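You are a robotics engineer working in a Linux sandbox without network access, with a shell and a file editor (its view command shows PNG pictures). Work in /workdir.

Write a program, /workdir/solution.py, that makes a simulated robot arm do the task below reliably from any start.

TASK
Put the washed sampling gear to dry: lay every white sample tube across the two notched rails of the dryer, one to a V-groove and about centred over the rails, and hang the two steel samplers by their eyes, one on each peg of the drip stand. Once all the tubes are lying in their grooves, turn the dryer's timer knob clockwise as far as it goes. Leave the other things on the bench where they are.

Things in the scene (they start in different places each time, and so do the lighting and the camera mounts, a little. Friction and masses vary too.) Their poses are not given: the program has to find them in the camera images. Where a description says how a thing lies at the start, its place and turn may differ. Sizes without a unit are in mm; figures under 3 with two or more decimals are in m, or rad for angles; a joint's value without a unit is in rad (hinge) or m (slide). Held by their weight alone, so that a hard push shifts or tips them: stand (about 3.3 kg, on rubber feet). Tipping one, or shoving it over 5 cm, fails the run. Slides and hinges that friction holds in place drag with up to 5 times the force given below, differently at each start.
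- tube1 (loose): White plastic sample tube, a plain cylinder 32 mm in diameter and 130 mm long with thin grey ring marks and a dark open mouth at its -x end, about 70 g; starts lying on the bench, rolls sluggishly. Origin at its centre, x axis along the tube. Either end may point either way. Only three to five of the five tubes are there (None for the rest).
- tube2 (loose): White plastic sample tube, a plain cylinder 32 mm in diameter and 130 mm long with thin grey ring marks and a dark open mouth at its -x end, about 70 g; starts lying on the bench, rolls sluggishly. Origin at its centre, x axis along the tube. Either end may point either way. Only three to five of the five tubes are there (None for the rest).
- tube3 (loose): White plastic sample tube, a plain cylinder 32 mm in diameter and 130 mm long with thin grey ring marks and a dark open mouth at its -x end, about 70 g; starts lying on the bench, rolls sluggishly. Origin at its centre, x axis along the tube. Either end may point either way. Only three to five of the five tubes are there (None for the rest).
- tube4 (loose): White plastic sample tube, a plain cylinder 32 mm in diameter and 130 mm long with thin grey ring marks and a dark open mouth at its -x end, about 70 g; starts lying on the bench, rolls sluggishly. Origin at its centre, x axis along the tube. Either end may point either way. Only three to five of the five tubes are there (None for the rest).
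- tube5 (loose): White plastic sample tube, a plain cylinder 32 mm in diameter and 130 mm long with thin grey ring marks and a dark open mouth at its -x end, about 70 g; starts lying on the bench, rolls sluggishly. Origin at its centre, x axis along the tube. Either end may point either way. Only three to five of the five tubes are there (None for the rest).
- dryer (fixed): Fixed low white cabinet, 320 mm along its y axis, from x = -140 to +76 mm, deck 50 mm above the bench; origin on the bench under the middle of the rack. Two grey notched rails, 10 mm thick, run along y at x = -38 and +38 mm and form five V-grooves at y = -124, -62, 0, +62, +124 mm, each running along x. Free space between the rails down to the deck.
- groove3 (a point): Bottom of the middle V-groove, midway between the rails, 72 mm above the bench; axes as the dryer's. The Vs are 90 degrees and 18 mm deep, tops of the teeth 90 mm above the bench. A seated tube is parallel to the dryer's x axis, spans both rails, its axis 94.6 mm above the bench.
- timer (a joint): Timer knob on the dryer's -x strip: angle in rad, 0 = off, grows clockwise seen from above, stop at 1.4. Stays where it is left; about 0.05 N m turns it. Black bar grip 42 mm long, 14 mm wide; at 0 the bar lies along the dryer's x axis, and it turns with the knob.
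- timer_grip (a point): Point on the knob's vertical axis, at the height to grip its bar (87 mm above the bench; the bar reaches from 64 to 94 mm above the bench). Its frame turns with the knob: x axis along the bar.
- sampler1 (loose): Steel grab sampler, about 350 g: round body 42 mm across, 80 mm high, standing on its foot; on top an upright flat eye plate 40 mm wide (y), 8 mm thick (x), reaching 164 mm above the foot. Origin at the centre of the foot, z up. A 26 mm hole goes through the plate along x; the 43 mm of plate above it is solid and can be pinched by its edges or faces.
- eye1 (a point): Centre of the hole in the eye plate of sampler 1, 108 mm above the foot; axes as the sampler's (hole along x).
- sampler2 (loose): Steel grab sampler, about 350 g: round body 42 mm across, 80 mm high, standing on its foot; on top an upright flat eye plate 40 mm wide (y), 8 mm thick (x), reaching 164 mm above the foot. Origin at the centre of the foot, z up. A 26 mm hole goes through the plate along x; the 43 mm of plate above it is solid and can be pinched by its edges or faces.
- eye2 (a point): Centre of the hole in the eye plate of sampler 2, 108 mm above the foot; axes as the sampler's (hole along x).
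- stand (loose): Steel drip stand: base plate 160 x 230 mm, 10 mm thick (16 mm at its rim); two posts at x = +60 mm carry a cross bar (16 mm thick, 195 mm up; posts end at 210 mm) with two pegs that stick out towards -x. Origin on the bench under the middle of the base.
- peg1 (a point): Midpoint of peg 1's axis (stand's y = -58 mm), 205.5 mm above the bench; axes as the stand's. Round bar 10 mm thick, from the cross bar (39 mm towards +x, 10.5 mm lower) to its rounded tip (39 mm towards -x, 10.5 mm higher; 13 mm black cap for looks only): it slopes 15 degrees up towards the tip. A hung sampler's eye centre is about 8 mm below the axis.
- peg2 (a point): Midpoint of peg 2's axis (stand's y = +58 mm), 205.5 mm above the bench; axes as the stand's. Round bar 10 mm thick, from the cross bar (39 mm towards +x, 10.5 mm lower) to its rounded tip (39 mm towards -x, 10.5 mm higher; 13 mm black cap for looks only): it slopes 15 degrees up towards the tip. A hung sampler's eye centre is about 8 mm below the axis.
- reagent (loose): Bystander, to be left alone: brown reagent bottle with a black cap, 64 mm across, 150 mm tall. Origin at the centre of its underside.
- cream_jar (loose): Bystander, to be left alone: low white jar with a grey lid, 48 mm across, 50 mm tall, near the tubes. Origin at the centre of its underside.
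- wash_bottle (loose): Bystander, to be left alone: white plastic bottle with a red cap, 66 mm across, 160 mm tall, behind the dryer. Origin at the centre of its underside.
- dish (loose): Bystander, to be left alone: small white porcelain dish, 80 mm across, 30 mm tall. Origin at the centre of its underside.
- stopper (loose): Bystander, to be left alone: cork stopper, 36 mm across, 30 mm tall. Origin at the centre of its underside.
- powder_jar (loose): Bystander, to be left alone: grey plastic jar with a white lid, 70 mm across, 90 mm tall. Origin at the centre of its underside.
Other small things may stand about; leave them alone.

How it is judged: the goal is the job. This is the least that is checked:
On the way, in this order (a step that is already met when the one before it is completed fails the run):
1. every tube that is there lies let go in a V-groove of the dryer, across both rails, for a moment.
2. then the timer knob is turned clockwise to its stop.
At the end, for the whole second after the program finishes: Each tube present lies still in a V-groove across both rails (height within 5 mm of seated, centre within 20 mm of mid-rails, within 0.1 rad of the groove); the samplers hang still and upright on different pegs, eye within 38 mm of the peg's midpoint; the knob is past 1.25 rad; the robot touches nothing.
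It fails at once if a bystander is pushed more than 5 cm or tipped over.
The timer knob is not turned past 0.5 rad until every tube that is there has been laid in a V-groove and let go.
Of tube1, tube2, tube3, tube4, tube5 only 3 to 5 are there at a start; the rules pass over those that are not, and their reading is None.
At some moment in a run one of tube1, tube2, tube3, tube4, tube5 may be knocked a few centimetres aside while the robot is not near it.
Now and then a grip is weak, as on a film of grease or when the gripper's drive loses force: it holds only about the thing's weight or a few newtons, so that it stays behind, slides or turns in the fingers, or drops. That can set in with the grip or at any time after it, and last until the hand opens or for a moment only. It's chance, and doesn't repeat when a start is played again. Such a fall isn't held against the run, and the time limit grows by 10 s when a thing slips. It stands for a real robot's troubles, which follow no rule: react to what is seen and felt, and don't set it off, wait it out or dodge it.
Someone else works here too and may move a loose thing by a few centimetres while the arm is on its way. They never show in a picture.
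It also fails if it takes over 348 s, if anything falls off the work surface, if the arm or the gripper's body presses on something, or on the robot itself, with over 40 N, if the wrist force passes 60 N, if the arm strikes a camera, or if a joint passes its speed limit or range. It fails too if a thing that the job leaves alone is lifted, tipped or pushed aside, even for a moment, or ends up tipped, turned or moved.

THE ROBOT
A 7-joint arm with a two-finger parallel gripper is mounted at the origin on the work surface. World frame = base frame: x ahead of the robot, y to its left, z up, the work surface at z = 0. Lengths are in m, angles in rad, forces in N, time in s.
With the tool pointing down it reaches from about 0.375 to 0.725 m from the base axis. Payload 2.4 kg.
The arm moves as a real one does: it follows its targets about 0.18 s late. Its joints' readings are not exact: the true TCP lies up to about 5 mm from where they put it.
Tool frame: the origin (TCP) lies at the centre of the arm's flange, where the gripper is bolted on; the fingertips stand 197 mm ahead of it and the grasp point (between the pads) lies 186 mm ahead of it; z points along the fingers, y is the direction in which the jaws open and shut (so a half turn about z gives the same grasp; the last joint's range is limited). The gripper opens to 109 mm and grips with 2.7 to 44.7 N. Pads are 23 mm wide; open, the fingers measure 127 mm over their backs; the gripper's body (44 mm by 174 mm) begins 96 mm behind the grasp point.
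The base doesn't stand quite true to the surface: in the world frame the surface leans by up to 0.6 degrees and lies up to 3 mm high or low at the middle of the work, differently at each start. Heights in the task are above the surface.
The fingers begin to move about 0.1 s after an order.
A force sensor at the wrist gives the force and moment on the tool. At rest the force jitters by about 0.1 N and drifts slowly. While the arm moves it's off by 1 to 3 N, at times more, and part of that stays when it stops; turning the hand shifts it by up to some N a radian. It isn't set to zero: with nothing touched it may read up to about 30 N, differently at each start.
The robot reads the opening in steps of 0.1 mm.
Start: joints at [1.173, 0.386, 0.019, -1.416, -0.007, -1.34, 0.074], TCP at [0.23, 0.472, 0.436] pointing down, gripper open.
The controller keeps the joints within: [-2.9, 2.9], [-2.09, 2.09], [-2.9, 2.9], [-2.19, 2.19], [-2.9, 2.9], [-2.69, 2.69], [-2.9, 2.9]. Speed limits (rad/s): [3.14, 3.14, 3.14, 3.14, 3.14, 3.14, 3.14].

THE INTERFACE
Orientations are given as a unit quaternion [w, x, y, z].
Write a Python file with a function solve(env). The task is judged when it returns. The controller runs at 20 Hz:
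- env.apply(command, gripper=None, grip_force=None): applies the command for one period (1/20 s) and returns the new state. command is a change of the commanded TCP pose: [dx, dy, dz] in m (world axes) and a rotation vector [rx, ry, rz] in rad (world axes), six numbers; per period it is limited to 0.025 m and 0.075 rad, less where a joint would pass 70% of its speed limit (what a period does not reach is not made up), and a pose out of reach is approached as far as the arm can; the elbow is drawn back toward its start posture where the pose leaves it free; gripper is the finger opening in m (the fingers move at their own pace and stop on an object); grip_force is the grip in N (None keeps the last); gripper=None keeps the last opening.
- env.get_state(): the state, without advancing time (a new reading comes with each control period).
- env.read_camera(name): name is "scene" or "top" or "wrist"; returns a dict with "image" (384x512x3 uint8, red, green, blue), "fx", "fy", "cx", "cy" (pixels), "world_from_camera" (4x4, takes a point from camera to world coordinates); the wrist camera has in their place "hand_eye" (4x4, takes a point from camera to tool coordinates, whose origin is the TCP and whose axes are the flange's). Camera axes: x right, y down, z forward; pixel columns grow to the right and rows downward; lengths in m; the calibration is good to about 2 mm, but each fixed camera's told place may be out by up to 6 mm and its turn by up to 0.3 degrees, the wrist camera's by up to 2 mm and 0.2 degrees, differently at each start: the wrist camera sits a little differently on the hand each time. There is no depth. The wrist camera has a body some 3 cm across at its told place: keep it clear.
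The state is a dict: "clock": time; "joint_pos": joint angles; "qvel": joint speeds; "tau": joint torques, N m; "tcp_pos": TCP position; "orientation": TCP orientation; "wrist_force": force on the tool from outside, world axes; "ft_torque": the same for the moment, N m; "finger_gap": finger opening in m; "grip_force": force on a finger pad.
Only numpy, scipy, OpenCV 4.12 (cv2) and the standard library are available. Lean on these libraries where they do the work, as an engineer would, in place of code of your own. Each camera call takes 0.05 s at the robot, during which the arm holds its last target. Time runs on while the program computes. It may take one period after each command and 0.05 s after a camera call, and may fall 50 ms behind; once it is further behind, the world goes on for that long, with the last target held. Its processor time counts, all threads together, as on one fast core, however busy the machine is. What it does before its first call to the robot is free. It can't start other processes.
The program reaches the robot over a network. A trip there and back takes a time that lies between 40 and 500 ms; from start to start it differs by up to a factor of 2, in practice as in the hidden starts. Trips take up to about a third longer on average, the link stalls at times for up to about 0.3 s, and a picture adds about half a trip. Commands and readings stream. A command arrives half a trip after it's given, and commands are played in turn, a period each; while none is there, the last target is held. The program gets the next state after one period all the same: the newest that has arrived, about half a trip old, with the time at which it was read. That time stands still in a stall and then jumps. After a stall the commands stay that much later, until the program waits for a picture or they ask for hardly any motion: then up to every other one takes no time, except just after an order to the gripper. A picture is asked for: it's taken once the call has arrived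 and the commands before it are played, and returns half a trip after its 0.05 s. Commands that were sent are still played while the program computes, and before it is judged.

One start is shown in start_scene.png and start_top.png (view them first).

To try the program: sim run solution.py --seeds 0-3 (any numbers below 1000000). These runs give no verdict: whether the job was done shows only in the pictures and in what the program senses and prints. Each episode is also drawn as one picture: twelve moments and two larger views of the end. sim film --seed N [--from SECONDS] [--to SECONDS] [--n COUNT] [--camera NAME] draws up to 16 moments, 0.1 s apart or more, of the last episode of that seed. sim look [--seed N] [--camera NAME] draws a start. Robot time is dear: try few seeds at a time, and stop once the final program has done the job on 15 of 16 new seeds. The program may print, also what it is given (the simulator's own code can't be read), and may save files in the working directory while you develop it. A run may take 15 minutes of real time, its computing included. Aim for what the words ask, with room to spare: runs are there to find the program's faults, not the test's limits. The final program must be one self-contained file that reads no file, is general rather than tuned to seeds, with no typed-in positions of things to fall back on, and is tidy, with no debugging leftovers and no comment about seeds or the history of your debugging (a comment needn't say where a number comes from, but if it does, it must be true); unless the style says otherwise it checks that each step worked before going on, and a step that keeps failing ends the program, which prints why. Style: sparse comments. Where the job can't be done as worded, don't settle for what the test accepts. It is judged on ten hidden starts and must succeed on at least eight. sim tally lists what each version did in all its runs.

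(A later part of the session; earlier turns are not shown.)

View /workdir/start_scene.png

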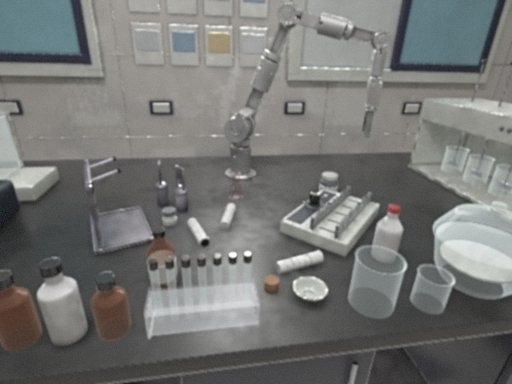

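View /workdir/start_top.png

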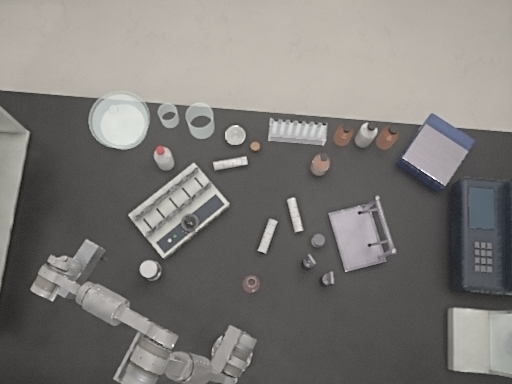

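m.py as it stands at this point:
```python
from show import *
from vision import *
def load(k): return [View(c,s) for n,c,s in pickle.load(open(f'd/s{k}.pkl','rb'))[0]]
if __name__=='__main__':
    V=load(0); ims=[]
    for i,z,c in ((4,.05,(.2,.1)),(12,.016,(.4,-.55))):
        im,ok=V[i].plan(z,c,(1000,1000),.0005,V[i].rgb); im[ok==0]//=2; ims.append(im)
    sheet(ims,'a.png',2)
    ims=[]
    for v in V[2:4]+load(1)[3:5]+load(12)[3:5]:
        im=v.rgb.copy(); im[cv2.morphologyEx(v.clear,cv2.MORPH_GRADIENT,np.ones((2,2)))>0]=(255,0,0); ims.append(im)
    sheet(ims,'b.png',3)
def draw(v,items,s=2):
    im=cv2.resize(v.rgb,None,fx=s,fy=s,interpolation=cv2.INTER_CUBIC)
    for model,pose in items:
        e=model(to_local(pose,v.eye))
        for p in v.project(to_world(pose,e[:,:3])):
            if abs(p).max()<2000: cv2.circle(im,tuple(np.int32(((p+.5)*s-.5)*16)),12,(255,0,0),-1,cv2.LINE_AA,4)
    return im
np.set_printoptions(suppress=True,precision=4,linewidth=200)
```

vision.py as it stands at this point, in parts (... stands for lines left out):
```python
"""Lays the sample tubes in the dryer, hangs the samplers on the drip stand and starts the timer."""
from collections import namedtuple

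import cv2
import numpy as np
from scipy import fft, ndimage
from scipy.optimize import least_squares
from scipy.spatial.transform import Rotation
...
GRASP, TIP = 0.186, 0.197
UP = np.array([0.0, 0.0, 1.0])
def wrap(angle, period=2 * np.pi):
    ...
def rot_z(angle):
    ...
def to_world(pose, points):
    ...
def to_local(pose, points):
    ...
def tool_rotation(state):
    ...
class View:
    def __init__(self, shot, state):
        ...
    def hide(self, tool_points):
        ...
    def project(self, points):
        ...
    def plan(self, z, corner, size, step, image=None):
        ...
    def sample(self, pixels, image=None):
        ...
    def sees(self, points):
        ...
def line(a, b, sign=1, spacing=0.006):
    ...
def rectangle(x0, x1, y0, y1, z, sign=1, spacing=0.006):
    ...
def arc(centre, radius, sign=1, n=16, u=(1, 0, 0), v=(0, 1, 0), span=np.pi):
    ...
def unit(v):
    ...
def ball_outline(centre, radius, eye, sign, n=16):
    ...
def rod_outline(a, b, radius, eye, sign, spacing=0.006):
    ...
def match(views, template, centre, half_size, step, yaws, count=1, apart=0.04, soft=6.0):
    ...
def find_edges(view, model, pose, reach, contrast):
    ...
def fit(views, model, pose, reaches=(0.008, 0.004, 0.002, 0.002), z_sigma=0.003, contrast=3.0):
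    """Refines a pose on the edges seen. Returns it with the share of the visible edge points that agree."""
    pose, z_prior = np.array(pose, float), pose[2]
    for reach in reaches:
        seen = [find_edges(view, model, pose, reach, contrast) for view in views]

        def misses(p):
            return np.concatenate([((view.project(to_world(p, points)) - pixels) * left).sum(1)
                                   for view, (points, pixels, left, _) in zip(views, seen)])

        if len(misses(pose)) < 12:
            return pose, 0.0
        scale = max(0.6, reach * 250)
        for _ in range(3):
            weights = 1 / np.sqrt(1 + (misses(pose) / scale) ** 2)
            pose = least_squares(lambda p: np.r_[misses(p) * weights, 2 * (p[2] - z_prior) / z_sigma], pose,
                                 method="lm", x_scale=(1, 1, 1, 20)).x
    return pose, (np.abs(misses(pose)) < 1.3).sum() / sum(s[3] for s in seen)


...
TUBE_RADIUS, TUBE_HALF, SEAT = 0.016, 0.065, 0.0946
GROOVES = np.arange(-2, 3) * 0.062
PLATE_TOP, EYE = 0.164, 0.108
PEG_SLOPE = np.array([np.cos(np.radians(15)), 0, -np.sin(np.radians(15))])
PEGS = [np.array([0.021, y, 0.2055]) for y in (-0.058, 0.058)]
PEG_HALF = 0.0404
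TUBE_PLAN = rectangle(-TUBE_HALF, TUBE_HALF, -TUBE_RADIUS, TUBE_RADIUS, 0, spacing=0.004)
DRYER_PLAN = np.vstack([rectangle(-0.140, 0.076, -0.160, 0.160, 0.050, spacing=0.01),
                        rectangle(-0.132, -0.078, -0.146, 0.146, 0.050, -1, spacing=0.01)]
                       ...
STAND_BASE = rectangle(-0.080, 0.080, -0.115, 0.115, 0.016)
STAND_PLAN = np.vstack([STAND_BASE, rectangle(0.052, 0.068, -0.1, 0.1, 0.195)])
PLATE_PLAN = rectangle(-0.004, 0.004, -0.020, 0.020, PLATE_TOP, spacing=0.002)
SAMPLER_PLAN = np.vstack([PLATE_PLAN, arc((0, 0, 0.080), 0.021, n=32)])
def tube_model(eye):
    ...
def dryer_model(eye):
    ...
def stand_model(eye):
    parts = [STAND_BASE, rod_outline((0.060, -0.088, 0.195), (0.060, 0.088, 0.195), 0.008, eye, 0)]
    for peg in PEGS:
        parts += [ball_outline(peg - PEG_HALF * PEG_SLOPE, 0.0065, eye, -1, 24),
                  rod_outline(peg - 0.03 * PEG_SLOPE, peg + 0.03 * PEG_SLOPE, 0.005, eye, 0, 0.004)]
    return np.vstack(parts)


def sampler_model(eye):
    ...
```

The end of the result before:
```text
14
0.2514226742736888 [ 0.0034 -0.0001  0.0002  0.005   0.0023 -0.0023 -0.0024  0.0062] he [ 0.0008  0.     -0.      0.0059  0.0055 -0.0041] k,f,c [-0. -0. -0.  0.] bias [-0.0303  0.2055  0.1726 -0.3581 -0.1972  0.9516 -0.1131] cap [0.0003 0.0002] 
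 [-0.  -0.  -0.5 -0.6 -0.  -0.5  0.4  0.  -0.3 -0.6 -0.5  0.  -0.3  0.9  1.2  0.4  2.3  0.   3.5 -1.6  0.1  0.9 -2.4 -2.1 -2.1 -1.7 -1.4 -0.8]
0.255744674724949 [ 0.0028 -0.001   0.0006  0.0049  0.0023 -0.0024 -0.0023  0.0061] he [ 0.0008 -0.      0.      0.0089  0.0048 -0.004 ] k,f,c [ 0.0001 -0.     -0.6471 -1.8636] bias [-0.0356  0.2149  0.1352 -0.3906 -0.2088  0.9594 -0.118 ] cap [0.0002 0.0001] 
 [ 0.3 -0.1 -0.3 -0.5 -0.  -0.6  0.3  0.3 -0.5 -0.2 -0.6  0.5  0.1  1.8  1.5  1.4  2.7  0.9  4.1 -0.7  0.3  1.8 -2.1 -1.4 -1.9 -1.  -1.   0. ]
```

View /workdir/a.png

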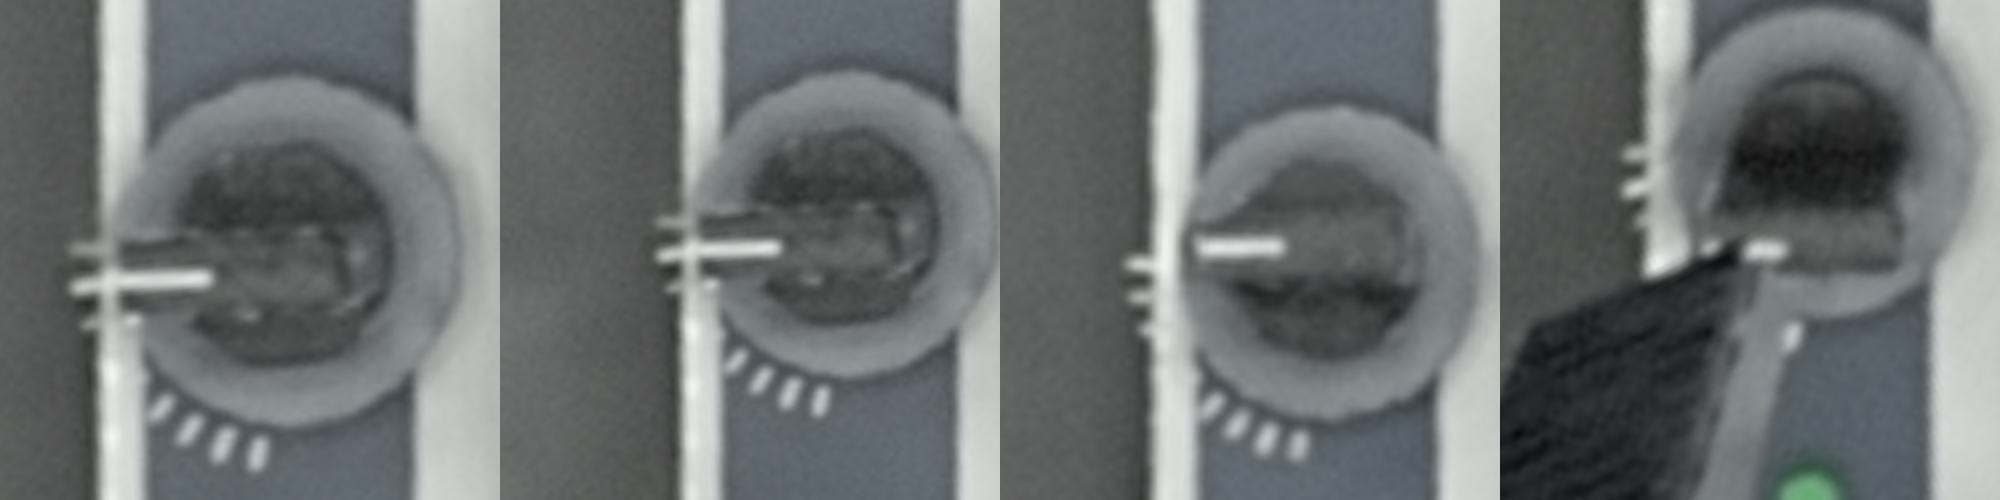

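```bash
cd /workdir; python3 - <<'E'
s=open('vision.py').read()
s=s.replace("PEG_SLOPE, 0.0065,","PEG_SLOPE, 0.0061,")
s=s.replace("pose, z_prior = np.array(pose, float), pose[2]","pose = prior = np.array(pose, float)\n    slack = np.array([0.01, 0.01, z_sigma / 2, 0.2])")
s=s.replace("2 * (p[2] - z_prior) / z_sigma]","(p - prior) / slack]")
open('vision.py','w').write(s)
E
cat > t4.py <<'E'
from m import *
import time
ims=[]
for k in (0,1,4,7,8,11,12,16):
    V=load(k); t=time.time(); C=np.array([.43,-.27,0])
    W=[v for v in V if v.tool is not None]
    W=W[3:6] if k else [W[5],W[6],W[10]]
    r=match(W,SAMPLER_PLAN,C,(.2,.25),.002,np.arange(0,3.14,.13),5,.03,soft=3)
    print(k,time.time()-t,[round(x[0],2) for x in r])
    r2=match(V[:1],SAMPLER_PLAN,C,(.2,.25),.002,np.arange(0,3.14,.13),5,.03,soft=3)
    print('    top',[(round(x[0],2),round(1000*min(np.linalg.norm(x[1][:2]-y[1][:2]) for y in r[:2]))) for x in r2])
    ps=[]
    for sc,p in r[:4]:
        p,q=fit(W,sampler_model,p,(.003,.002,.002)); print('   ',p,round(q,2)); ps.append(p)
    for v in W: ims.append(draw(v,[(sampler_model,p) for p in ps[:2]],1)[:300])
sheet(ims,'a.png',3,1.2)
E
python3 t4.py
```

View /workdir/a.png

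```text
0 0.10724115371704102 [0.87, 0.76, 0.37, 0.34, 0.34]
    top [(0.89, 3), (0.86, 2), (0.62, 185), (0.58, 101), (0.55, 220)]
    [ 0.3127 -0.3019 -0.0017  2.2065] 0.64
    [ 0.4179 -0.1491  0.0015  3.0502] 0.81
    [ 0.4988 -0.3621  0.0003  0.091 ] 0.3
    [ 0.5302 -0.1717  0.      2.9957] 0.22
1 0.1004343032836914 [0.84, 0.81, 0.39, 0.35, 0.32]
    top [(0.88, 8), (0.86, 9), (0.61, 160), (0.6, 264), (0.59, 240)]
    [ 0.3048 -0.3181 -0.0005  0.9899] 0.75
    [ 0.3547 -0.3759  0.0006  0.4742] 0.57
    [ 0.4942 -0.073  -0.0021  1.5878] 0.23
    [ 0.5351 -0.0702  0.0018  1.5496] 0.29
4 0.0861666202545166 [0.87, 0.82, 0.49, 0.47, 0.37]
    top [(0.82, 10), (0.81, 6), (0.63, 233), (0.63, 199), (0.62, 126)]
    [ 0.4054 -0.136   0.0003  0.3551] 0.84
    [ 0.4619 -0.2731 -0.0029  2.6158] 0.75
    [ 0.4634 -0.0647  0.0002  2.7869] 0.28
    [ 0.3945 -0.4569  0.001   1.2587] 0.3
7 0.10427260398864746 [0.88, 0.79, 0.35, 0.32, 0.31]
    top [(0.79, 4), (0.67, 6), (0.65, 288), (0.62, 158), (0.58, 128)]
    [ 0.5021 -0.2155 -0.0028  2.8672] 0.82
    [ 0.3557 -0.3709 -0.0028  0.2735] 0.77
    [ 0.2815 -0.0738 -0.0002  1.5601] 0.3
    [ 0.4036 -0.2794 -0.0009  0.7629] 0.28
8 0.09659099578857422 [0.84, 0.84, 0.36, 0.34, 0.34]
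    top [(0.88, 6), (0.85, 4), (0.73, 146), (0.68, 93), (0.61, 236)]
    [ 0.3855 -0.1848 -0.0029  1.7251] 0.85
    [ 0.4027 -0.3304 -0.0021  2.8592] 0.64
    [ 0.5012 -0.1863  0.0003  1.0623] 0.24
    [ 0.2916 -0.0759 -0.001   1.0808] 0.23
11 0.09177875518798828 [0.86, 0.82, 0.35, 0.34, 0.34]
    top [(0.87, 10), (0.86, 7), (0.62, 217), (0.6, 86), (0.58, 326)]
    [ 0.3455 -0.396  -0.0017  1.1812] 0.64
    [ 0.5226 -0.2087 -0.0016  0.0354] 0.69
    [ 0.4713 -0.12   -0.0009 -0.0508] 0.28
    [ 0.2494 -0.0422  0.0005  0.7491] 0.29
12 0.09546351432800293 [0.87, 0.83, 0.32, 0.32, 0.31]
    top [(0.91, 4), (0.9, 4), (0.62, 184), (0.6, 252), (0.59, 223)]
    [ 0.3712 -0.2693  0.0007  0.3279] 0.81
    [ 0.3402 -0.3556 -0.0002  0.5548] 0.8
    [ 0.4734 -0.1133 -0.0002  0.4899] 0.18
    [ 0.4996 -0.2066  0.0003  0.8357] 0.21
16 0.09454107284545898 [0.88, 0.81, 0.33, 0.33, 0.32]
    top [(0.9, 12), (0.82, 14), (0.64, 209), (0.63, 234), (0.62, 88)]
    [ 0.3202 -0.3645 -0.0013  2.9655] 0.67
    [ 0.475  -0.1428  0.0025  1.3259] 0.78
    [ 0.5895 -0.4064  0.0002  1.2081] 0.52
    [ 0.6183 -0.4261  0.0003  2.25  ] 0.44
```

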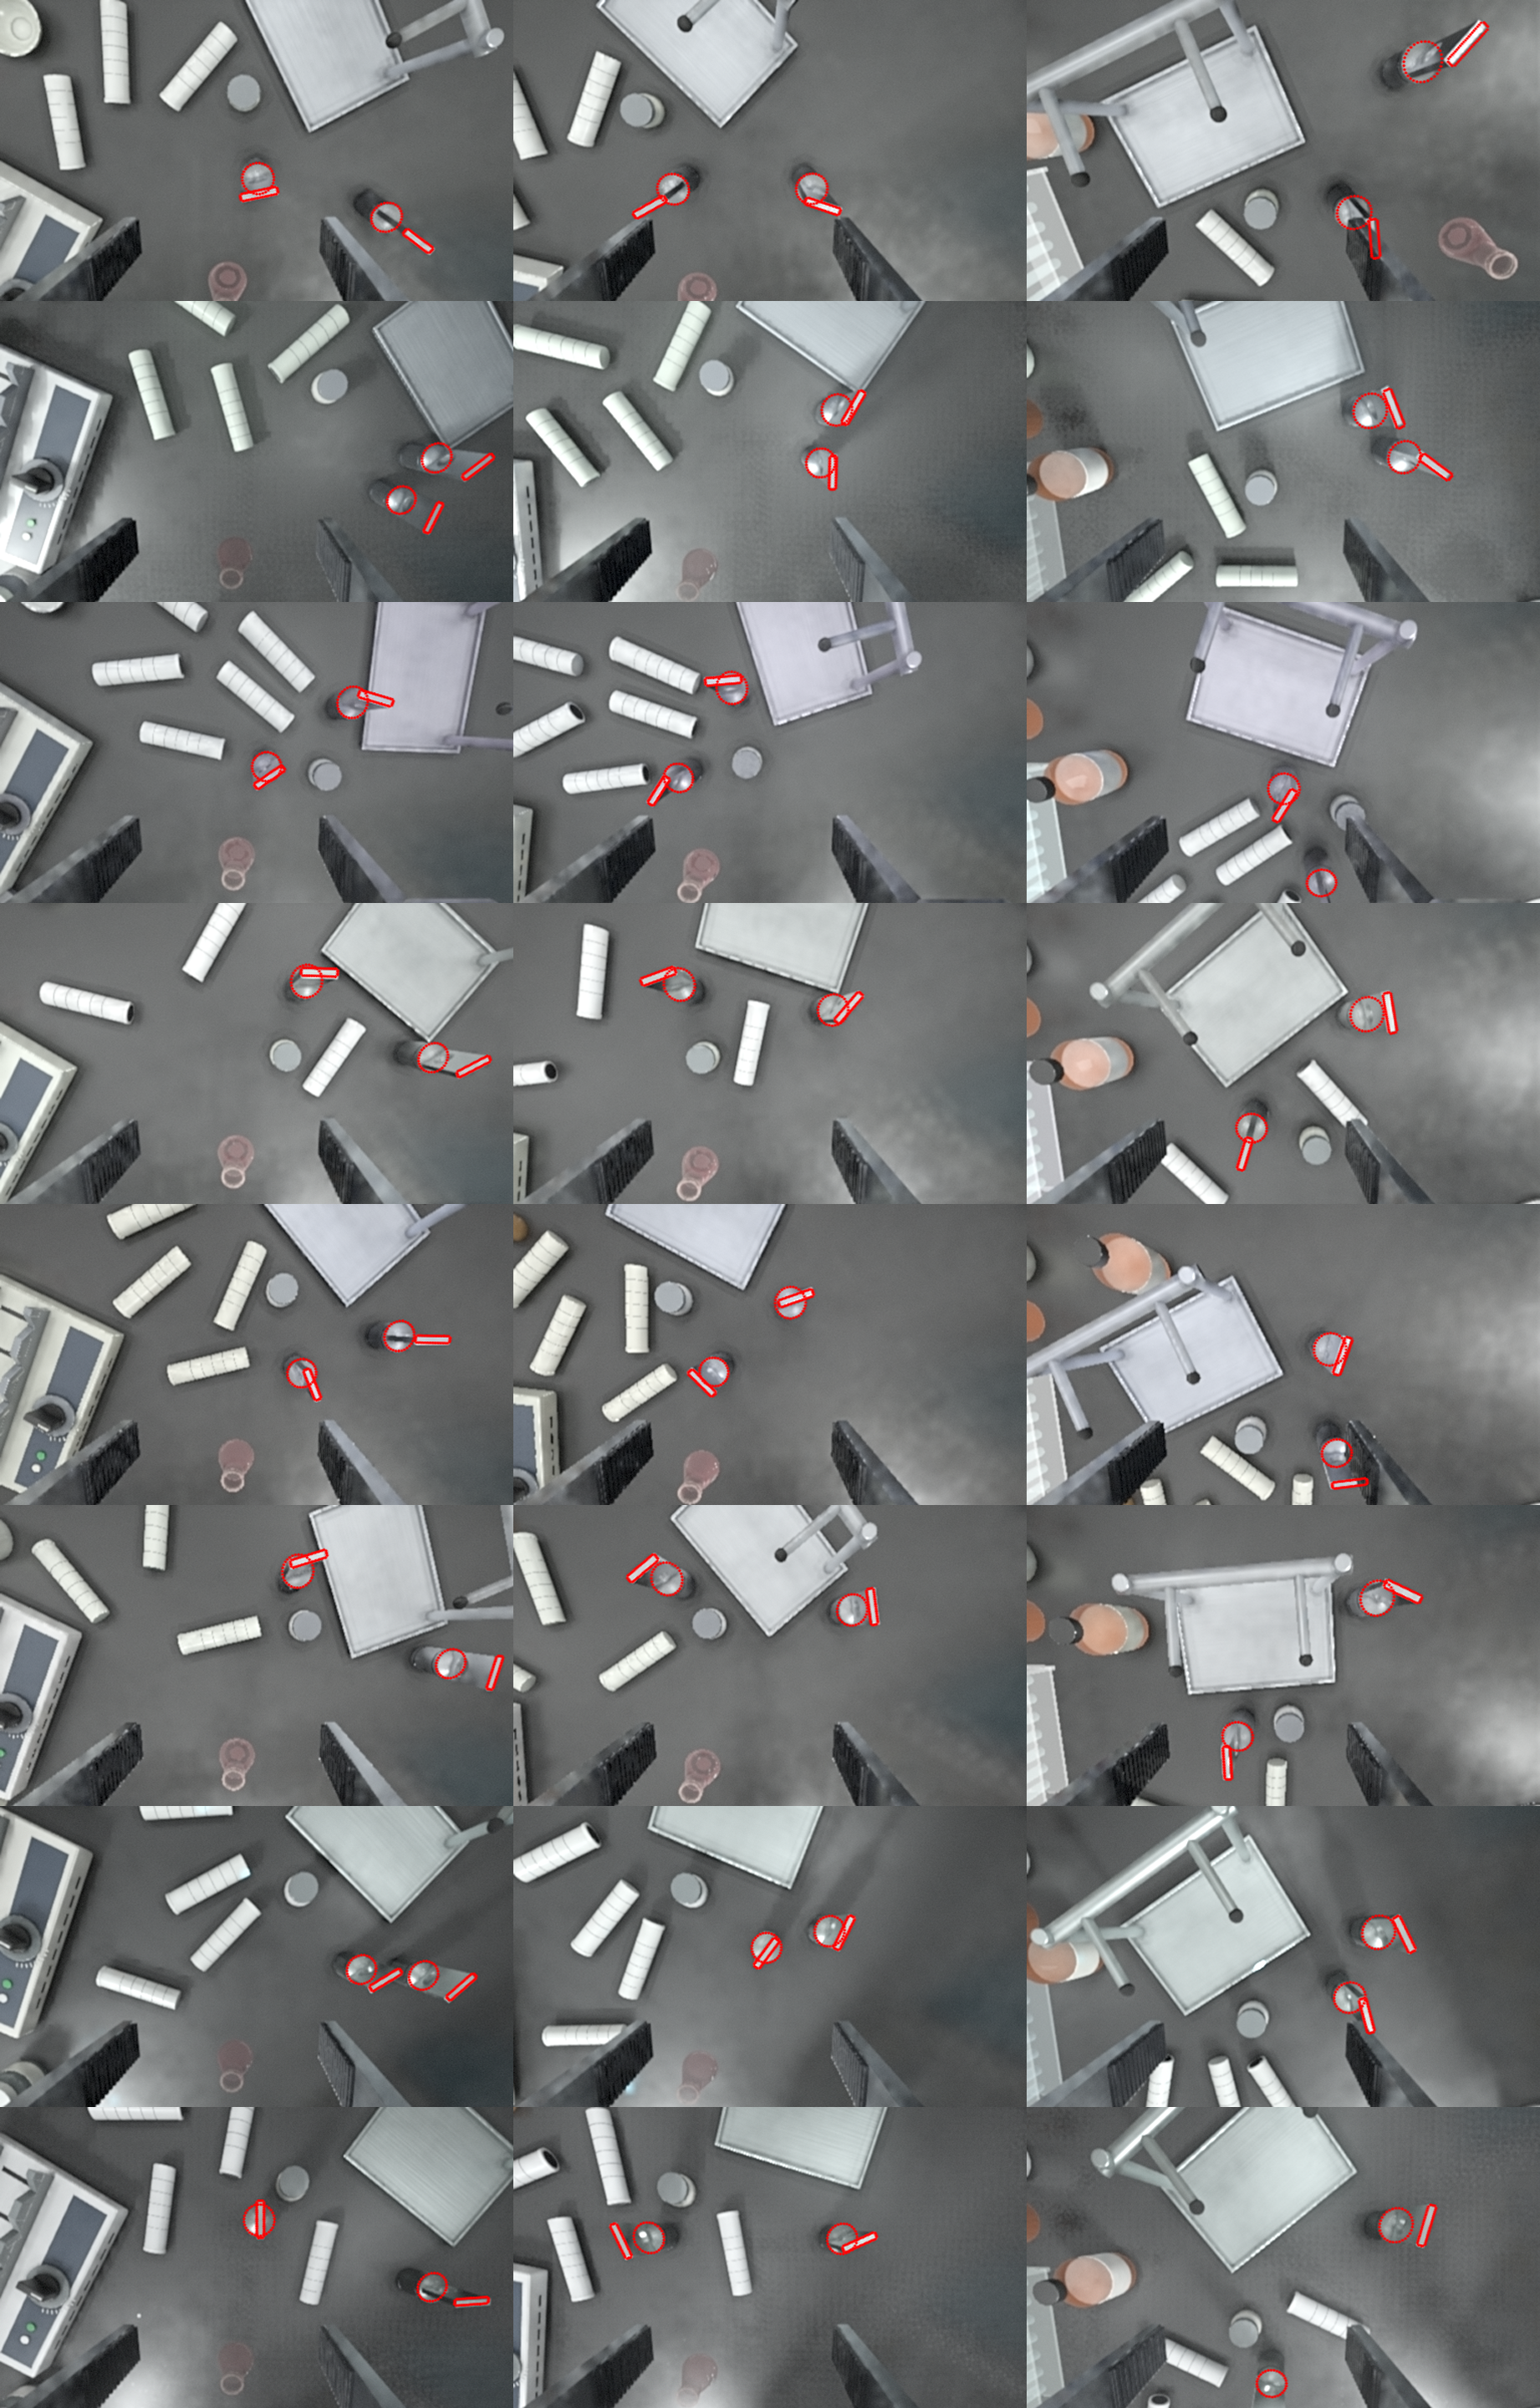

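```bash
cd /workdir; cat > task.py <<'E'


KNOB = np.array([-0.100, 0.0, 0.087])
KNOB_STOP = 1.4
POINTER_PLAN = rectangle(-0.020, -0.003, -0.0015, 0.0015, 0.094, spacing=0.001)
HUNG = 0.2055 - 0.008 - EYE
WORK_CENTRE, WORK_HALF = np.array([0.50, 0.0, 0.0]), (0.30, 0.62)


def turns(period, step, around=None):
    return np.arange(0, period, step) if around is None else around + np.arange(-period, period + step / 2, step)


def on_dryer(dryer, point, margin=0.0):
    x, y, _ = to_local(dryer, point[:3])
    return -0.140 - margin < x < 0.076 + margin and abs(y) < 0.160 + margin


def find_bottles(top):
    """The tall bottles, told by a red cap or by brown glass, as columns (x, y, radius, height)."""
    step, corner, found = 0.004, np.array([0.2, -0.8]), []
    for z, hues, saturation, area, radius in ((0.155, (170, 185), 110, 3e-4, 0.040), (0.08, (182, 198), 45, 16e-4, 0.042)):
        hsv = cv2.cvtColor(top.plan(z, corner, (200, 400), step, top.rgb)[0], cv2.COLOR_RGB2HSV).astype(int)
        mask = ((hsv[..., 0] - hues[0]) % 180 <= hues[1] - hues[0]) & (hsv[..., 1] > saturation) & (hsv[..., 2] > 60)
        _, _, stats, centres = cv2.connectedComponentsWithStats(np.uint8(mask))
        found += [(*(corner + c * step), radius, 0.16) for s, c in zip(stats[1:], centres[1:])
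                  if s[cv2.CC_STAT_AREA] * step ** 2 > area]
    return found


def finger_room(view, tube, shifts, opening):
    """For each grip along a tube, the distance from the fingers' backs to the nearest edge of anything else."""
    step, n = 0.001, 90
    x, y = np.meshgrid(np.arange(-n, n + 1) * step, np.arange(-n, n + 1) * step)
    pixels = view.project(to_world(tube, np.dstack([x, y, np.full(x.shape, 0.008)])))
    flat = cv2.GaussianBlur(np.uint8(view.sample(pixels)), (0, 0), 1.0)
    valid = cv2.erode(np.uint8(view.sample(pixels, view.clear) > 0.99), np.ones((7, 7))) > 0
    edge = (cv2.Canny(flat, 45, 70) > 0) & valid & (np.abs(y) > TUBE_RADIUS + 0.005)
    if not edge.any():
        return np.full(len(shifts), 0.05)
    dx = np.abs(x[edge] - np.array(shifts)[:, None]) - 0.0115
    dy = np.abs(y[edge]) - opening / 2 - 0.009
    return np.maximum(dx, dy).min(1)


# ---------------------------------------------------------------- the arm

class Fault(Exception):
    """A step did not work."""


def box_points(xs, ys, zs):
    return np.array([(x, y, z) for x in xs for y in ys for z in zs], float)


# Points on the hand, in tool axes from the grasp point: fingers, body, camera, wrist.
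HAND = np.vstack([box_points((-0.012, 0.012), (-0.038, 0, 0.038), (0.011, -0.04)),
                  box_points((-0.022, 0.022), np.linspace(-0.087, 0.087, 7), (-0.096, -0.14)),
                  box_points((0.055, 0.088), (-0.003, 0.030), (-0.148,)),
                  box_points((-0.045, 0.045), (-0.045, 0.045), (-0.19,))])
HELD_TUBE = box_points(np.linspace(-0.075, 0.075, 5), (-0.016, 0.016), (0.016,))
HELD_SAMPLER = box_points((-0.018, 0.018), (-0.018, 0.018), (0.07, 0.15))
NOTHING = np.empty((0, 3))


def hand_rotation(yaw, pitch=0.0, roll=0.0):
    """Pointing down, tool x along yaw; a positive pitch swings the fingers towards tool x."""
    return Rotation.from_euler("ZYX", [yaw, -pitch, np.pi + roll])


def hand_pose(point, yaw, pitch=0.0, roll=0.0):
    """Grasp point and angles, with the yaw counted from the arm's own bearing so that it never wraps in a move."""
    bearing = np.arctan2(point[1], point[0])
    return np.r_[point[:3], bearing + wrap(yaw - bearing), pitch, roll]


def twist(pose):
    return abs(pose[3] - np.arctan2(pose[1], pose[0]))


def either_way(point, yaw, liked):
    """The half turn of a grasp that is nearer the liked yaw, unless the last joint has no room for it."""
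    poses = [hand_pose(point, yaw + half) for half in (0, np.pi)]
    return min(poses, key=lambda p: abs(p[3] - liked) + 10 * (twist(p) > MAX_TWIST))[3]


def within_reach(pose):
    """Draws a pose in or out to where the elbow is neither straight nor folded."""
    back = -(GRASP + 0.141) * hand_rotation(*pose[3:]).apply(UP)
    wrist = pose[:3] + back - 0.226 * UP
    near, far = np.sqrt(np.maximum(np.array([0.398, 0.805]) ** 2 - wrist[2] ** 2, 0.25 ** 2))
    radius = np.hypot(*wrist[:2])
    return pose + np.r_[wrist[:2] * (np.clip(radius, near, far) / radius - 1), 0, 0, 0, 0]


def clearance(pose, columns, load=NOTHING):
    points = hand_rotation(*pose[3:]).apply(np.vstack([HAND, load])) + pose[:3]
    aside = np.linalg.norm(points[:, None, :2] - columns[:, :2], axis=2) - columns[:, 2]
    return np.maximum(aside, points[:, 2:] - columns[:, 3]).min()


MAX_TWIST = 2.5


class Arm:
    def __init__(self, env):
        self.env = env
        self.state = env.get_state()
        self.pose = self.measured(np.r_[0, 0, 0, np.arctan2(*self.state["tcp_pos"][1::-1]), 0, 0])
        self.trip = 0.3
        self.held_gap = None

    def measured(self, near=None):
        near = self.pose if near is None else near
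        rotation = tool_rotation(self.state)
        yaw, pitch, roll = rotation.as_euler("ZYX")
        return np.r_[self.state["tcp_pos"] + GRASP * rotation.apply(UP),
                     near[3] + wrap(yaw - near[3]), -pitch, wrap(roll - np.pi)]

    def step(self, pose, **grip):
        old, new = hand_rotation(*self.pose[3:]), hand_rotation(*pose[3:])
        shift = pose[:3] - self.pose[:3] - GRASP * (new.apply(UP) - old.apply(UP))
        self.state = self.env.apply(np.r_[shift, (new * old.inv()).as_rotvec()], **grip)
        self.pose = pose
        if self.held_gap and self.state["finger_gap"] < self.held_gap - 0.008:
            self.held_gap = None
            raise Fault("it slipped out of the fingers")

    def wait(self, seconds):
        for _ in range(round(seconds * 20)):
            self.step(self.pose)

    def glide(self, goal, speed=0.35, spin=1.2, until=None):
        """Sends a straight, smoothly ramped move. Returns False if until() stopped it."""
        start, change = self.pose, goal - self.pose
        turn = np.linalg.norm(change[3:])
        travel = np.linalg.norm(change[:3]) + GRASP * np.linalg.norm(change[4:])
        steps = int(np.ceil(20 * max(travel / speed, turn / spin, 0.05)))
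        ramp = np.hanning(2 + int(np.clip(travel * 20 / steps * 30 + turn * 20 / steps * 5, 2, 10)))[1:-1]
        progress = np.cumsum(np.convolve(np.ones(steps), ramp))
        for share in progress / progress[-1]:
            self.step(start + share * change)
            if until and until():
                return False
        return True

    def settle(self, until=None):
        """Waits until the readings show the arm at rest. Returns False if until() came true first."""
        start, still = self.state["clock"], 0
        while still < 2 and self.state["clock"] < start + 2.5:
            before = self.state["clock"]
            self.step(self.pose)
            if until and until():
                return False
            if self.state["clock"] > max(before, start + self.trip + 0.15):
                still = still + 1 if np.abs(self.state["qvel"]).max() < 0.008 else 0
        return True

    def move(self, goal, speed=0.35, spin=1.2, tolerance=0.004):
        for _ in range(3):
            self.glide(goal, speed, spin)
            self.settle()
            self.pose = self.measured()
            miss = np.linalg.norm((goal - self.pose) * (1, 1, 1, 0.1, 0.1, 0.1))
            if miss < tolerance:
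                return
            speed = min(speed, 0.1)
        if miss > tolerance + 0.004:
            raise Fault("the arm cannot reach its goal")

    def wrench(self, samples=4):
        readings = []
        for _ in range(samples):
            self.step(self.pose)
            readings.append(np.r_[self.state["wrist_force"], self.state["ft_torque"]])
        return np.mean(readings, 0)

    def feel(self, goal, speed, direction, limit, rest=None):
        """Moves until the force along direction has grown by limit. Returns whether it did."""
        rest = self.wrench(2)[:3] if rest is None else rest
        recent = deque([0.0], 2)

        def touched():
            recent.append((self.state["wrist_force"] - rest) @ direction)
            return min(recent) > limit or recent[-1] > 2 * limit

        if self.glide(goal, speed, until=touched) and self.settle(touched):
            return False
        self.glide(self.measured(), 0.2)
        self.settle()
        return True

    def jaws(self, opening, force=None, wait=True):
        self.held_gap = None
        self.step(self.pose, gripper=opening, grip_force=force)
        start, gaps = self.state["clock"], deque([], 4)
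        while wait and self.state["clock"] < start + 4:
            before = self.state["clock"]
            self.step(self.pose)
            if self.state["clock"] > before:
                gaps.append(self.state["finger_gap"])
            arrived = abs(self.state["finger_gap"] - opening) < 0.001
            if arrived or self.state["clock"] > start + self.trip + 0.5 and np.ptp(gaps) < 0.00025:
                break
        return self.state["finger_gap"]

    def grip(self, width, force):
        gap = self.jaws(0.0, force)
        if abs(gap - width) > 0.005:
            self.jaws(width + 0.016)
            raise Fault(f"the fingers closed to {gap * 1000:.0f} mm, not {width * 1000:.0f} mm")
        self.held_gap = gap

    def look(self, camera="wrist"):
        before = self.state["clock"]
        shot = self.env.read_camera(camera)
        self.state = self.env.get_state()
        self.trip = 0.7 * self.trip + 0.3 * np.clip((self.state["clock"] - before - 0.05) / 1.3, 0.05, 0.7)
        return View(shot, self.state)


# ---------------------------------------------------------------- the job

class Job:
    def __init__(self, env):
        self.arm = Arm(env)
        self.home = self.arm.pose.copy()
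        top = self.arm.look("top")
        self.dryer = self.find_fixture(top, DRYER_PLAN, "dryer")
        self.stand = self.find_fixture(top, STAND_PLAN, "stand")
        self.hung = [False, False]
        self.filled = [False] * len(GROOVES)
        self.read_bench(top)
        self.tube_count = len(self.tubes)

    @staticmethod
    def find_fixture(top, plan, name):
        score, pose = match([top], plan, WORK_CENTRE, WORK_HALF, 0.005, turns(2 * np.pi, 0.04))[0]
        if score < 0.55:
            raise Fault(f"the {name} is not in the picture")
        return pose

    def read_bench(self, top):
        self.bottles = find_bottles(top)
        found = match([top], TUBE_PLAN, WORK_CENTRE + TUBE_RADIUS * UP, WORK_HALF, 0.004, turns(np.pi, 0.08), 14, 0.028)
        self.tubes = [p for score, p in found if score > 0.85 and not on_dryer(self.dryer, p, 0.005)]
        found = match([top], SAMPLER_PLAN, WORK_CENTRE, WORK_HALF, 0.003, turns(np.pi, 0.2), 12, soft=3)
        found = [p for score, p in found if score > 0.55 and not on_dryer(self.dryer, p, 0.02)]
        self.samplers = found[:self.hung.count(False)]

    def bench_height(self, point):
        span = self.stand[:2] - self.dryer[:2]
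        share = np.clip((point[:2] - self.dryer[:2]) @ span / (span @ span), 0, 1)
        return (1 - share) * self.dryer[2] + share * self.stand[2]

    def obstacles(self):
        columns = list(self.bottles) + [(*p[:2], 0.022, PLATE_TOP) for p in self.samplers]
        columns += [(*to_world(self.stand, (0.06, y, 0))[:2], 0.014, 0.21) for y in np.linspace(-0.1, 0.1, 9)]
        for peg, hung in zip(PEGS, self.hung):
            columns += [(*to_world(self.stand, peg + (x, 0, 0))[:2], 0.010, 0.223) for x in (-0.036, -0.018, 0, 0.02)]
            if hung:
                columns += [(*to_world(self.stand, peg + (x, 0, 0))[:2], 0.022, HUNG + PLATE_TOP) for x in (0, 0.025)]
        columns += [(*to_world(self.dryer, (x, y, 0))[:2], 0.045, 0.111) for x in (-0.09, -0.03, 0.03) for y in GROOVES]
        return np.array(columns)

    def travel(self, *goals, load=NOTHING, floor=0.11, speed=0.35, tolerance=0.004):
        """Goes up, across by the given poses and down to the last, high enough to clear everything known."""
        arm, columns = self.arm, self.obstacles()
        legs = zip((arm.pose,) + goals, goals)
        path = [a + s * (b - a) for a, b in legs for s in np.linspace(0, 1, 3 + int(np.abs(b - a)[:2].max() / 0.02))]
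        height = max(floor, goals[-1][2])

        def raised(pose):
            return np.r_[pose[:2], height, pose[3:]]

        while height < 0.4 and min(clearance(raised(p), columns, load) for p in path) < 0.018:
            height += 0.015
        if arm.pose[2] < height - 0.003:
            arm.glide(within_reach(raised(arm.pose)), speed)
        for goal in goals[:-1] if height < goals[-1][2] + 0.003 else goals:
            arm.glide(within_reach(raised(goal)), speed)
        arm.move(goals[-1], speed, tolerance=tolerance)

    def view_from(self, point, height, yaw, ahead=0.07):
        """Looks with the grasp point at the given height and the given distance short of a point."""
        self.travel(within_reach(hand_pose(np.r_[point[:2] - ahead * rot_z(yaw)[:2, 0], height], yaw)), tolerance=0.015)
        return self.arm.look()

    def survey(self):
        self.travel(self.home, tolerance=0.02)
        self.read_bench(self.arm.look("top"))

    def locate(self, view, plan, model, guess, name, z_sigma=0.003):
        score, pose = match([view], plan, guess, 0.07, 0.003, turns(0.36, 0.03, guess[3]))[0]
        pose, agreement = fit([view], model, pose, z_sigma=z_sigma)
        if score < 0.3 or agreement < 0.4:
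            raise Fault(f"the wrist camera does not find the {name}")
        return pose

    def locate_dryer(self):
        view = self.view_from(to_world(self.dryer, (-0.03, 0, 0)), 0.25, self.dryer[3], 0.045)
        self.dryer = self.locate(view, DRYER_PLAN, dryer_model, self.dryer, "dryer", 0.01)
        return view

    def locate_stand(self):
        view = self.view_from(self.stand, 0.30, self.stand[3], 0.04)
        self.stand = self.locate(view, STAND_PLAN, stand_model, self.stand, "stand", 0.01)
        return view

    # ---- samplers

    def sight_sampler(self, view, guess):
        score, pose = match([view], SAMPLER_PLAN, guess, 0.06, 0.0015, turns(np.pi, 0.09), soft=3)[0]
        print("sampler", round(score, 2), pose)
        if score < 0.5:
            raise Fault("the wrist camera does not find the sampler")
        return fit([view], sampler_model, pose, (0.003, 0.002, 0.0015), z_sigma=0.0003)[0]

    def pick_sampler(self, sampler):
        arm, grip_height = self.arm, 0.150
        sampler = np.r_[sampler[:2], self.stand[2], sampler[3]]
        arm.jaws(0.062, wait=False)
        for _ in range(4):
            yaw = either_way(sampler, sampler[3], hand_pose(self.stand, self.stand[3])[3])
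            self.travel(hand_pose(sampler[:3] + 0.205 * UP, yaw))
            view = arm.look()
            last, sampler = sampler, self.sight_sampler(view, np.r_[sampler[:2], self.stand[2]])
            if np.linalg.norm(last[:2] - sampler[:2]) < 0.012 and abs(wrap(last[3] - sampler[3], np.pi)) < 0.3:
                break
        else:
            raise Fault("the sampler is never seen twice in one place")
        goal = hand_pose(sampler[:3] + grip_height * UP, yaw + wrap(sampler[3] - yaw, np.pi))
        arm.move(goal + np.r_[0.035 * UP, 0, 0, 0], 0.15, tolerance=0.002)
        if arm.feel(goal, 0.04, UP, 4.0):
            arm.move(goal + np.r_[0.05 * UP, 0, 0, 0], 0.15)
            raise Fault("the fingers struck something above the sampler")
        arm.grip(0.040, 40.0)
        return sampler, goal

    def hang_sampler(self):
        arm = self.arm
        lane = to_world(self.stand, (-0.06, 0, 0))
        self.samplers.sort(key=lambda p: np.linalg.norm(p[:2] - lane[:2]))
        sampler, spot = self.pick_sampler(self.samplers.pop(0))
        eye_below = arm.measured()[2] - sampler[2] - EYE
        arm.look()
        x, y, _ = to_local(self.stand, sampler[:3])
        index = min((i for i in (0, 1) if not self.hung[i]), key=lambda i: abs(PEGS[i][1] - y))

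        def eye_at(along):
            point = to_world(self.stand, PEGS[index] + along * PEG_SLOPE)
            return hand_pose(np.r_[point[:2], point[2] - self.stand[2] + sampler[2] + eye_below], self.stand[3])

        route = [eye_at(-0.10)]
        if x > -0.07:
            route.insert(0, hand_pose(to_world(self.stand, (-0.08, y, 0)), self.stand[3]))
        self.travel(*route, load=HELD_SAMPLER, speed=0.18)
        self.stand = self.locate(arm.look(), STAND_PLAN, stand_model, self.stand, "stand")
        print("stand", self.stand)
        arm.move(eye_at(-0.065), 0.1, tolerance=0.002)
        self.stand = self.locate(arm.look(), STAND_PLAN, stand_model, self.stand, "stand")
        print("stand", self.stand, "sampler", sampler)
        arm.move(eye_at(-0.055), 0.05, tolerance=0.0015)
        if arm.feel(eye_at(0.005), 0.025, -rot_z(self.stand[3])[:, 0], 3.0):
            raise Fault("the sampler struck the peg")
        arm.look()
        z = arm.measured()[2]
        touched = arm.feel(arm.pose - np.r_[0.018 * UP, 0, 0, 0], 0.008, UP, 2.0)
        print("touched", touched, z - arm.measured()[2])
        arm.jaws(0.062)
        self.hung[index] = True
        arm.move(eye_at(-0.04), 0.1)
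        arm.look()

    # ---- tubes

    def sight_tube(self, view, guess):
        centre = np.r_[guess[:2], self.bench_height(guess) + TUBE_RADIUS]
        found = match([view], TUBE_PLAN, centre, 0.07, 0.002, turns(np.pi, 0.06), 3, 0.028)
        print("tube", [round(s, 2) for s, _ in found])
        found = [p for score, p in found if score > 0.7 and not on_dryer(self.dryer, p)]
        if not found:
            raise Fault("the wrist camera does not find the tube")
        pose = min(found, key=lambda p: np.linalg.norm(p[:2] - guess[:2]))
        print("   free z", fit([view], tube_model, pose, z_sigma=0.02))
        return fit([view], tube_model, pose, z_sigma=0.0003)[0]

    def pick_tube(self, tube):
        arm, opening = self.arm, 0.048
        arm.jaws(opening, wait=False)
        for _ in range(4):
            yaw = either_way(tube, tube[3], self.dryer[3])
            self.travel(within_reach(hand_pose(np.r_[tube[:2] - 0.02 * rot_z(yaw)[:2, 0], 0.135], yaw)), tolerance=0.01)
            view = arm.look()
            last, tube = tube, self.sight_tube(view, tube)
            if np.linalg.norm(last[:2] - tube[:2]) < 0.025 and abs(wrap(last[3] - tube[3], np.pi)) < 0.3:
                break
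        else:
            raise Fault("the tube is never seen twice in one place")
        tube[3] = yaw + wrap(tube[3] - yaw, np.pi)
        shifts = np.linspace(-0.045, 0.045, 19)
        room = finger_room(view, tube, shifts, opening)
        columns = self.obstacles()
        goals = [hand_pose(to_world(tube, (s, 0, 0.002)), tube[3]) for s in shifts]
        best = np.argmax(np.minimum(room, 0.008) - 0.08 * np.abs(shifts))
        goal = goals[best]
        print("   room", room[9], room[best], shifts[best], clearance(goal, columns[:-15]))
        arm.move(goal + np.r_[0.05 * UP, 0, 0, 0], 0.2, tolerance=0.002)
        if arm.feel(goal, 0.05, UP, 5.0):
            print("   touched", arm.measured()[2] - goal[2])
        arm.grip(2 * TUBE_RADIUS, 20.0)
        return to_local(tube, arm.measured()[:3])

    def lay_tube(self):
        arm = self.arm
        self.tubes.sort(key=lambda p: np.linalg.norm(p[:2] - self.dryer[:2]))
        grip = self.pick_tube(self.tubes.pop(0))
        index = max(i for i, filled in enumerate(self.filled) if not filled)
        seat = hand_pose(to_world(self.dryer, (grip[0], GROOVES[index], SEAT + grip[2])), self.dryer[3])
        self.travel(seat + np.r_[0.04 * UP, 0, 0, 0, ], load=HELD_TUBE, floor=0.13, speed=0.3)
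        arm.look()
        arm.move(seat + np.r_[0.008 * UP, 0, 0, 0], 0.1, tolerance=0.002)
        touched = arm.feel(seat - np.r_[0.005 * UP, 0, 0, 0], 0.01, UP, 2.0)
        print("   seat", touched, arm.measured() - seat)
        arm.jaws(0.046)
        self.filled[index] = True
        arm.move(seat + np.r_[0.09 * UP, 0, 0, 0], 0.2, tolerance=0.01)
        arm.look()

    # ---- timer

    def knob_angle(self, view):
        centre = np.r_[to_world(self.dryer, KNOB)[:2], self.dryer[2]]
        score, pose = match([view], POINTER_PLAN, centre, 0.003, 0.0007, self.dryer[3] - np.arange(-0.2, 1.7, 0.02))[0]
        print("knob", score, to_local(self.dryer, pose[:3]), self.dryer[3] - pose[3])
        return self.dryer[3] - pose[3]

    def turn_timer(self):
        arm = self.arm
        knob = to_world(self.dryer, KNOB)
        arm.jaws(0.034, wait=False)
        angle = self.knob_angle(self.view_from(knob, 0.15, self.dryer[3], 0.04))
        goal = hand_pose(knob, self.dryer[3] - angle)
        arm.move(goal + np.r_[0.03 * UP, 0, 0, 0], 0.15, tolerance=0.002)
        arm.feel(goal, 0.04, UP, 5.0)
        arm.grip(0.014, 15.0)
        arm.glide(goal - np.r_[0, 0, 0, KNOB_STOP - angle + 0.1, 0, 0], spin=0.4)
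        arm.settle()
        arm.jaws(0.026)
        arm.move(arm.pose + np.r_[0.06 * UP, 0, 0, 0], 0.1)
        self.knob_angle(self.view_from(knob, 0.15, self.dryer[3], 0.04))

    def run(self):
        print(self.tubes, self.samplers, self.bottles)
        self.locate_dryer()
        self.locate_stand()
        print(self.dryer, self.stand)
        while not all(self.hung):
            self.hang_sampler()
            print("t", self.arm.state["clock"])
        self.locate_stand()
        while self.tubes:
            self.lay_tube()
            print("t", self.arm.state["clock"])
        self.locate_dryer()
        print(self.dryer)
        self.turn_timer()
        self.survey()


def solve(env):
    try:
        Job(env).run()
    except Fault as fault:
        print("Stopped:", fault)
E
sed -i 's/from collections import namedtuple/from collections import deque/' vision.py
cat > dev.py <<'E'
import pickle, numpy as np, traceback, os
np.set_printoptions(suppress=True,precision=4,linewidth=200)
G={}
exec(open('/workdir/solution.py').read(),G)
if os.path.exists('/workdir/hook.py'): exec(open('/workdir/hook.py').read(),G)
class Rec:
    def __init__(s,e): s.e=e; s.pics=[]; s.log=[]
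    def apply(s,c,**k):
        st=s.e.apply(c,**k); s.log.append((np.array(c),k,st)); return st
    def get_state(s): return s.e.get_state()
    def read_camera(s,n):
        c=s.e.read_camera(n); s.pics.append((n,c,s.e.get_state())); return c
def solve(env):
    r=Rec(env)
    try: G['solve'](r)
    except Exception: print(traceback.format_exc()[-900:])
    finally:
        k=int(abs(r.pics[0][1]['world_from_camera'][0,3])*1e7)%100000
        print('KEY',k); pickle.dump((r.pics,r.log),open(f'/workdir/d/k{k}.pkl','wb'))
E
cat > go.sh <<'E'
#!/bin/bash
# go.sh SEEDS : run the recording harness and name the records by seed
sim run dev.py --seeds $1 > o.txt; cat o.txt
awk '/^seed [0-9]+:/{s=$2+0} /KEY/{system("mv d/k"$2".pkl d/sr"s".pkl")}' o.txt
E
chmod +x go.sh; cat vision.py task.py > solution.py; cat > t5.py <<'E'
from m import *
from solution import *
for k in (0,1,4,7,8,11,12,16):
    V=load(k); j=Job.__new__(Job); j.dryer=j.find_fixture(V[0],DRYER_PLAN,''); j.hung=[False]*2; j.read_bench(V[0]); print(k,len(j.tubes),np.array(j.samplers)[:,:2].ravel(),np.array(j.bottles)[:,:2].round(2).tolist())
E
python3 t5.py
```

```text
0 3 [ 0.416 -0.153  0.314 -0.303] [[0.84, -0.52], [0.84, -0.36], [0.74, -0.01]]
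1 4 [ 0.302 -0.312  0.35  -0.366] [[0.84, -0.5], [0.84, -0.34], [0.76, -0.03]]
4 5 [ 0.452 -0.273  0.398 -0.138] [[0.83, -0.52], [0.83, -0.35], [0.72, -0.28], [0.78, -0.01]]
7 3 [ 0.506 -0.219  0.344 -0.207] [[0.85, -0.52], [0.84, -0.35], [0.73, 0.01]]
8 4 [ 0.401 -0.336  0.389 -0.189] [[0.84, -0.52], [0.65, -0.44], [0.84, -0.36], [0.72, -0.05]]
11 3 [ 0.338 -0.402  0.515 -0.21 ] [[0.84, -0.52], [0.83, -0.35], [0.69, -0.35], [0.74, -0.02]]
12 4 [ 0.371 -0.264  0.338 -0.348] [[0.85, -0.51], [0.84, -0.34], [0.76, -0.3], [0.75, -0.02]]
16 4 [ 0.476 -0.153  0.32  -0.378] [[0.85, -0.53], [0.84, -0.36], [0.72, -0.29], [0.75, -0.08]]
```

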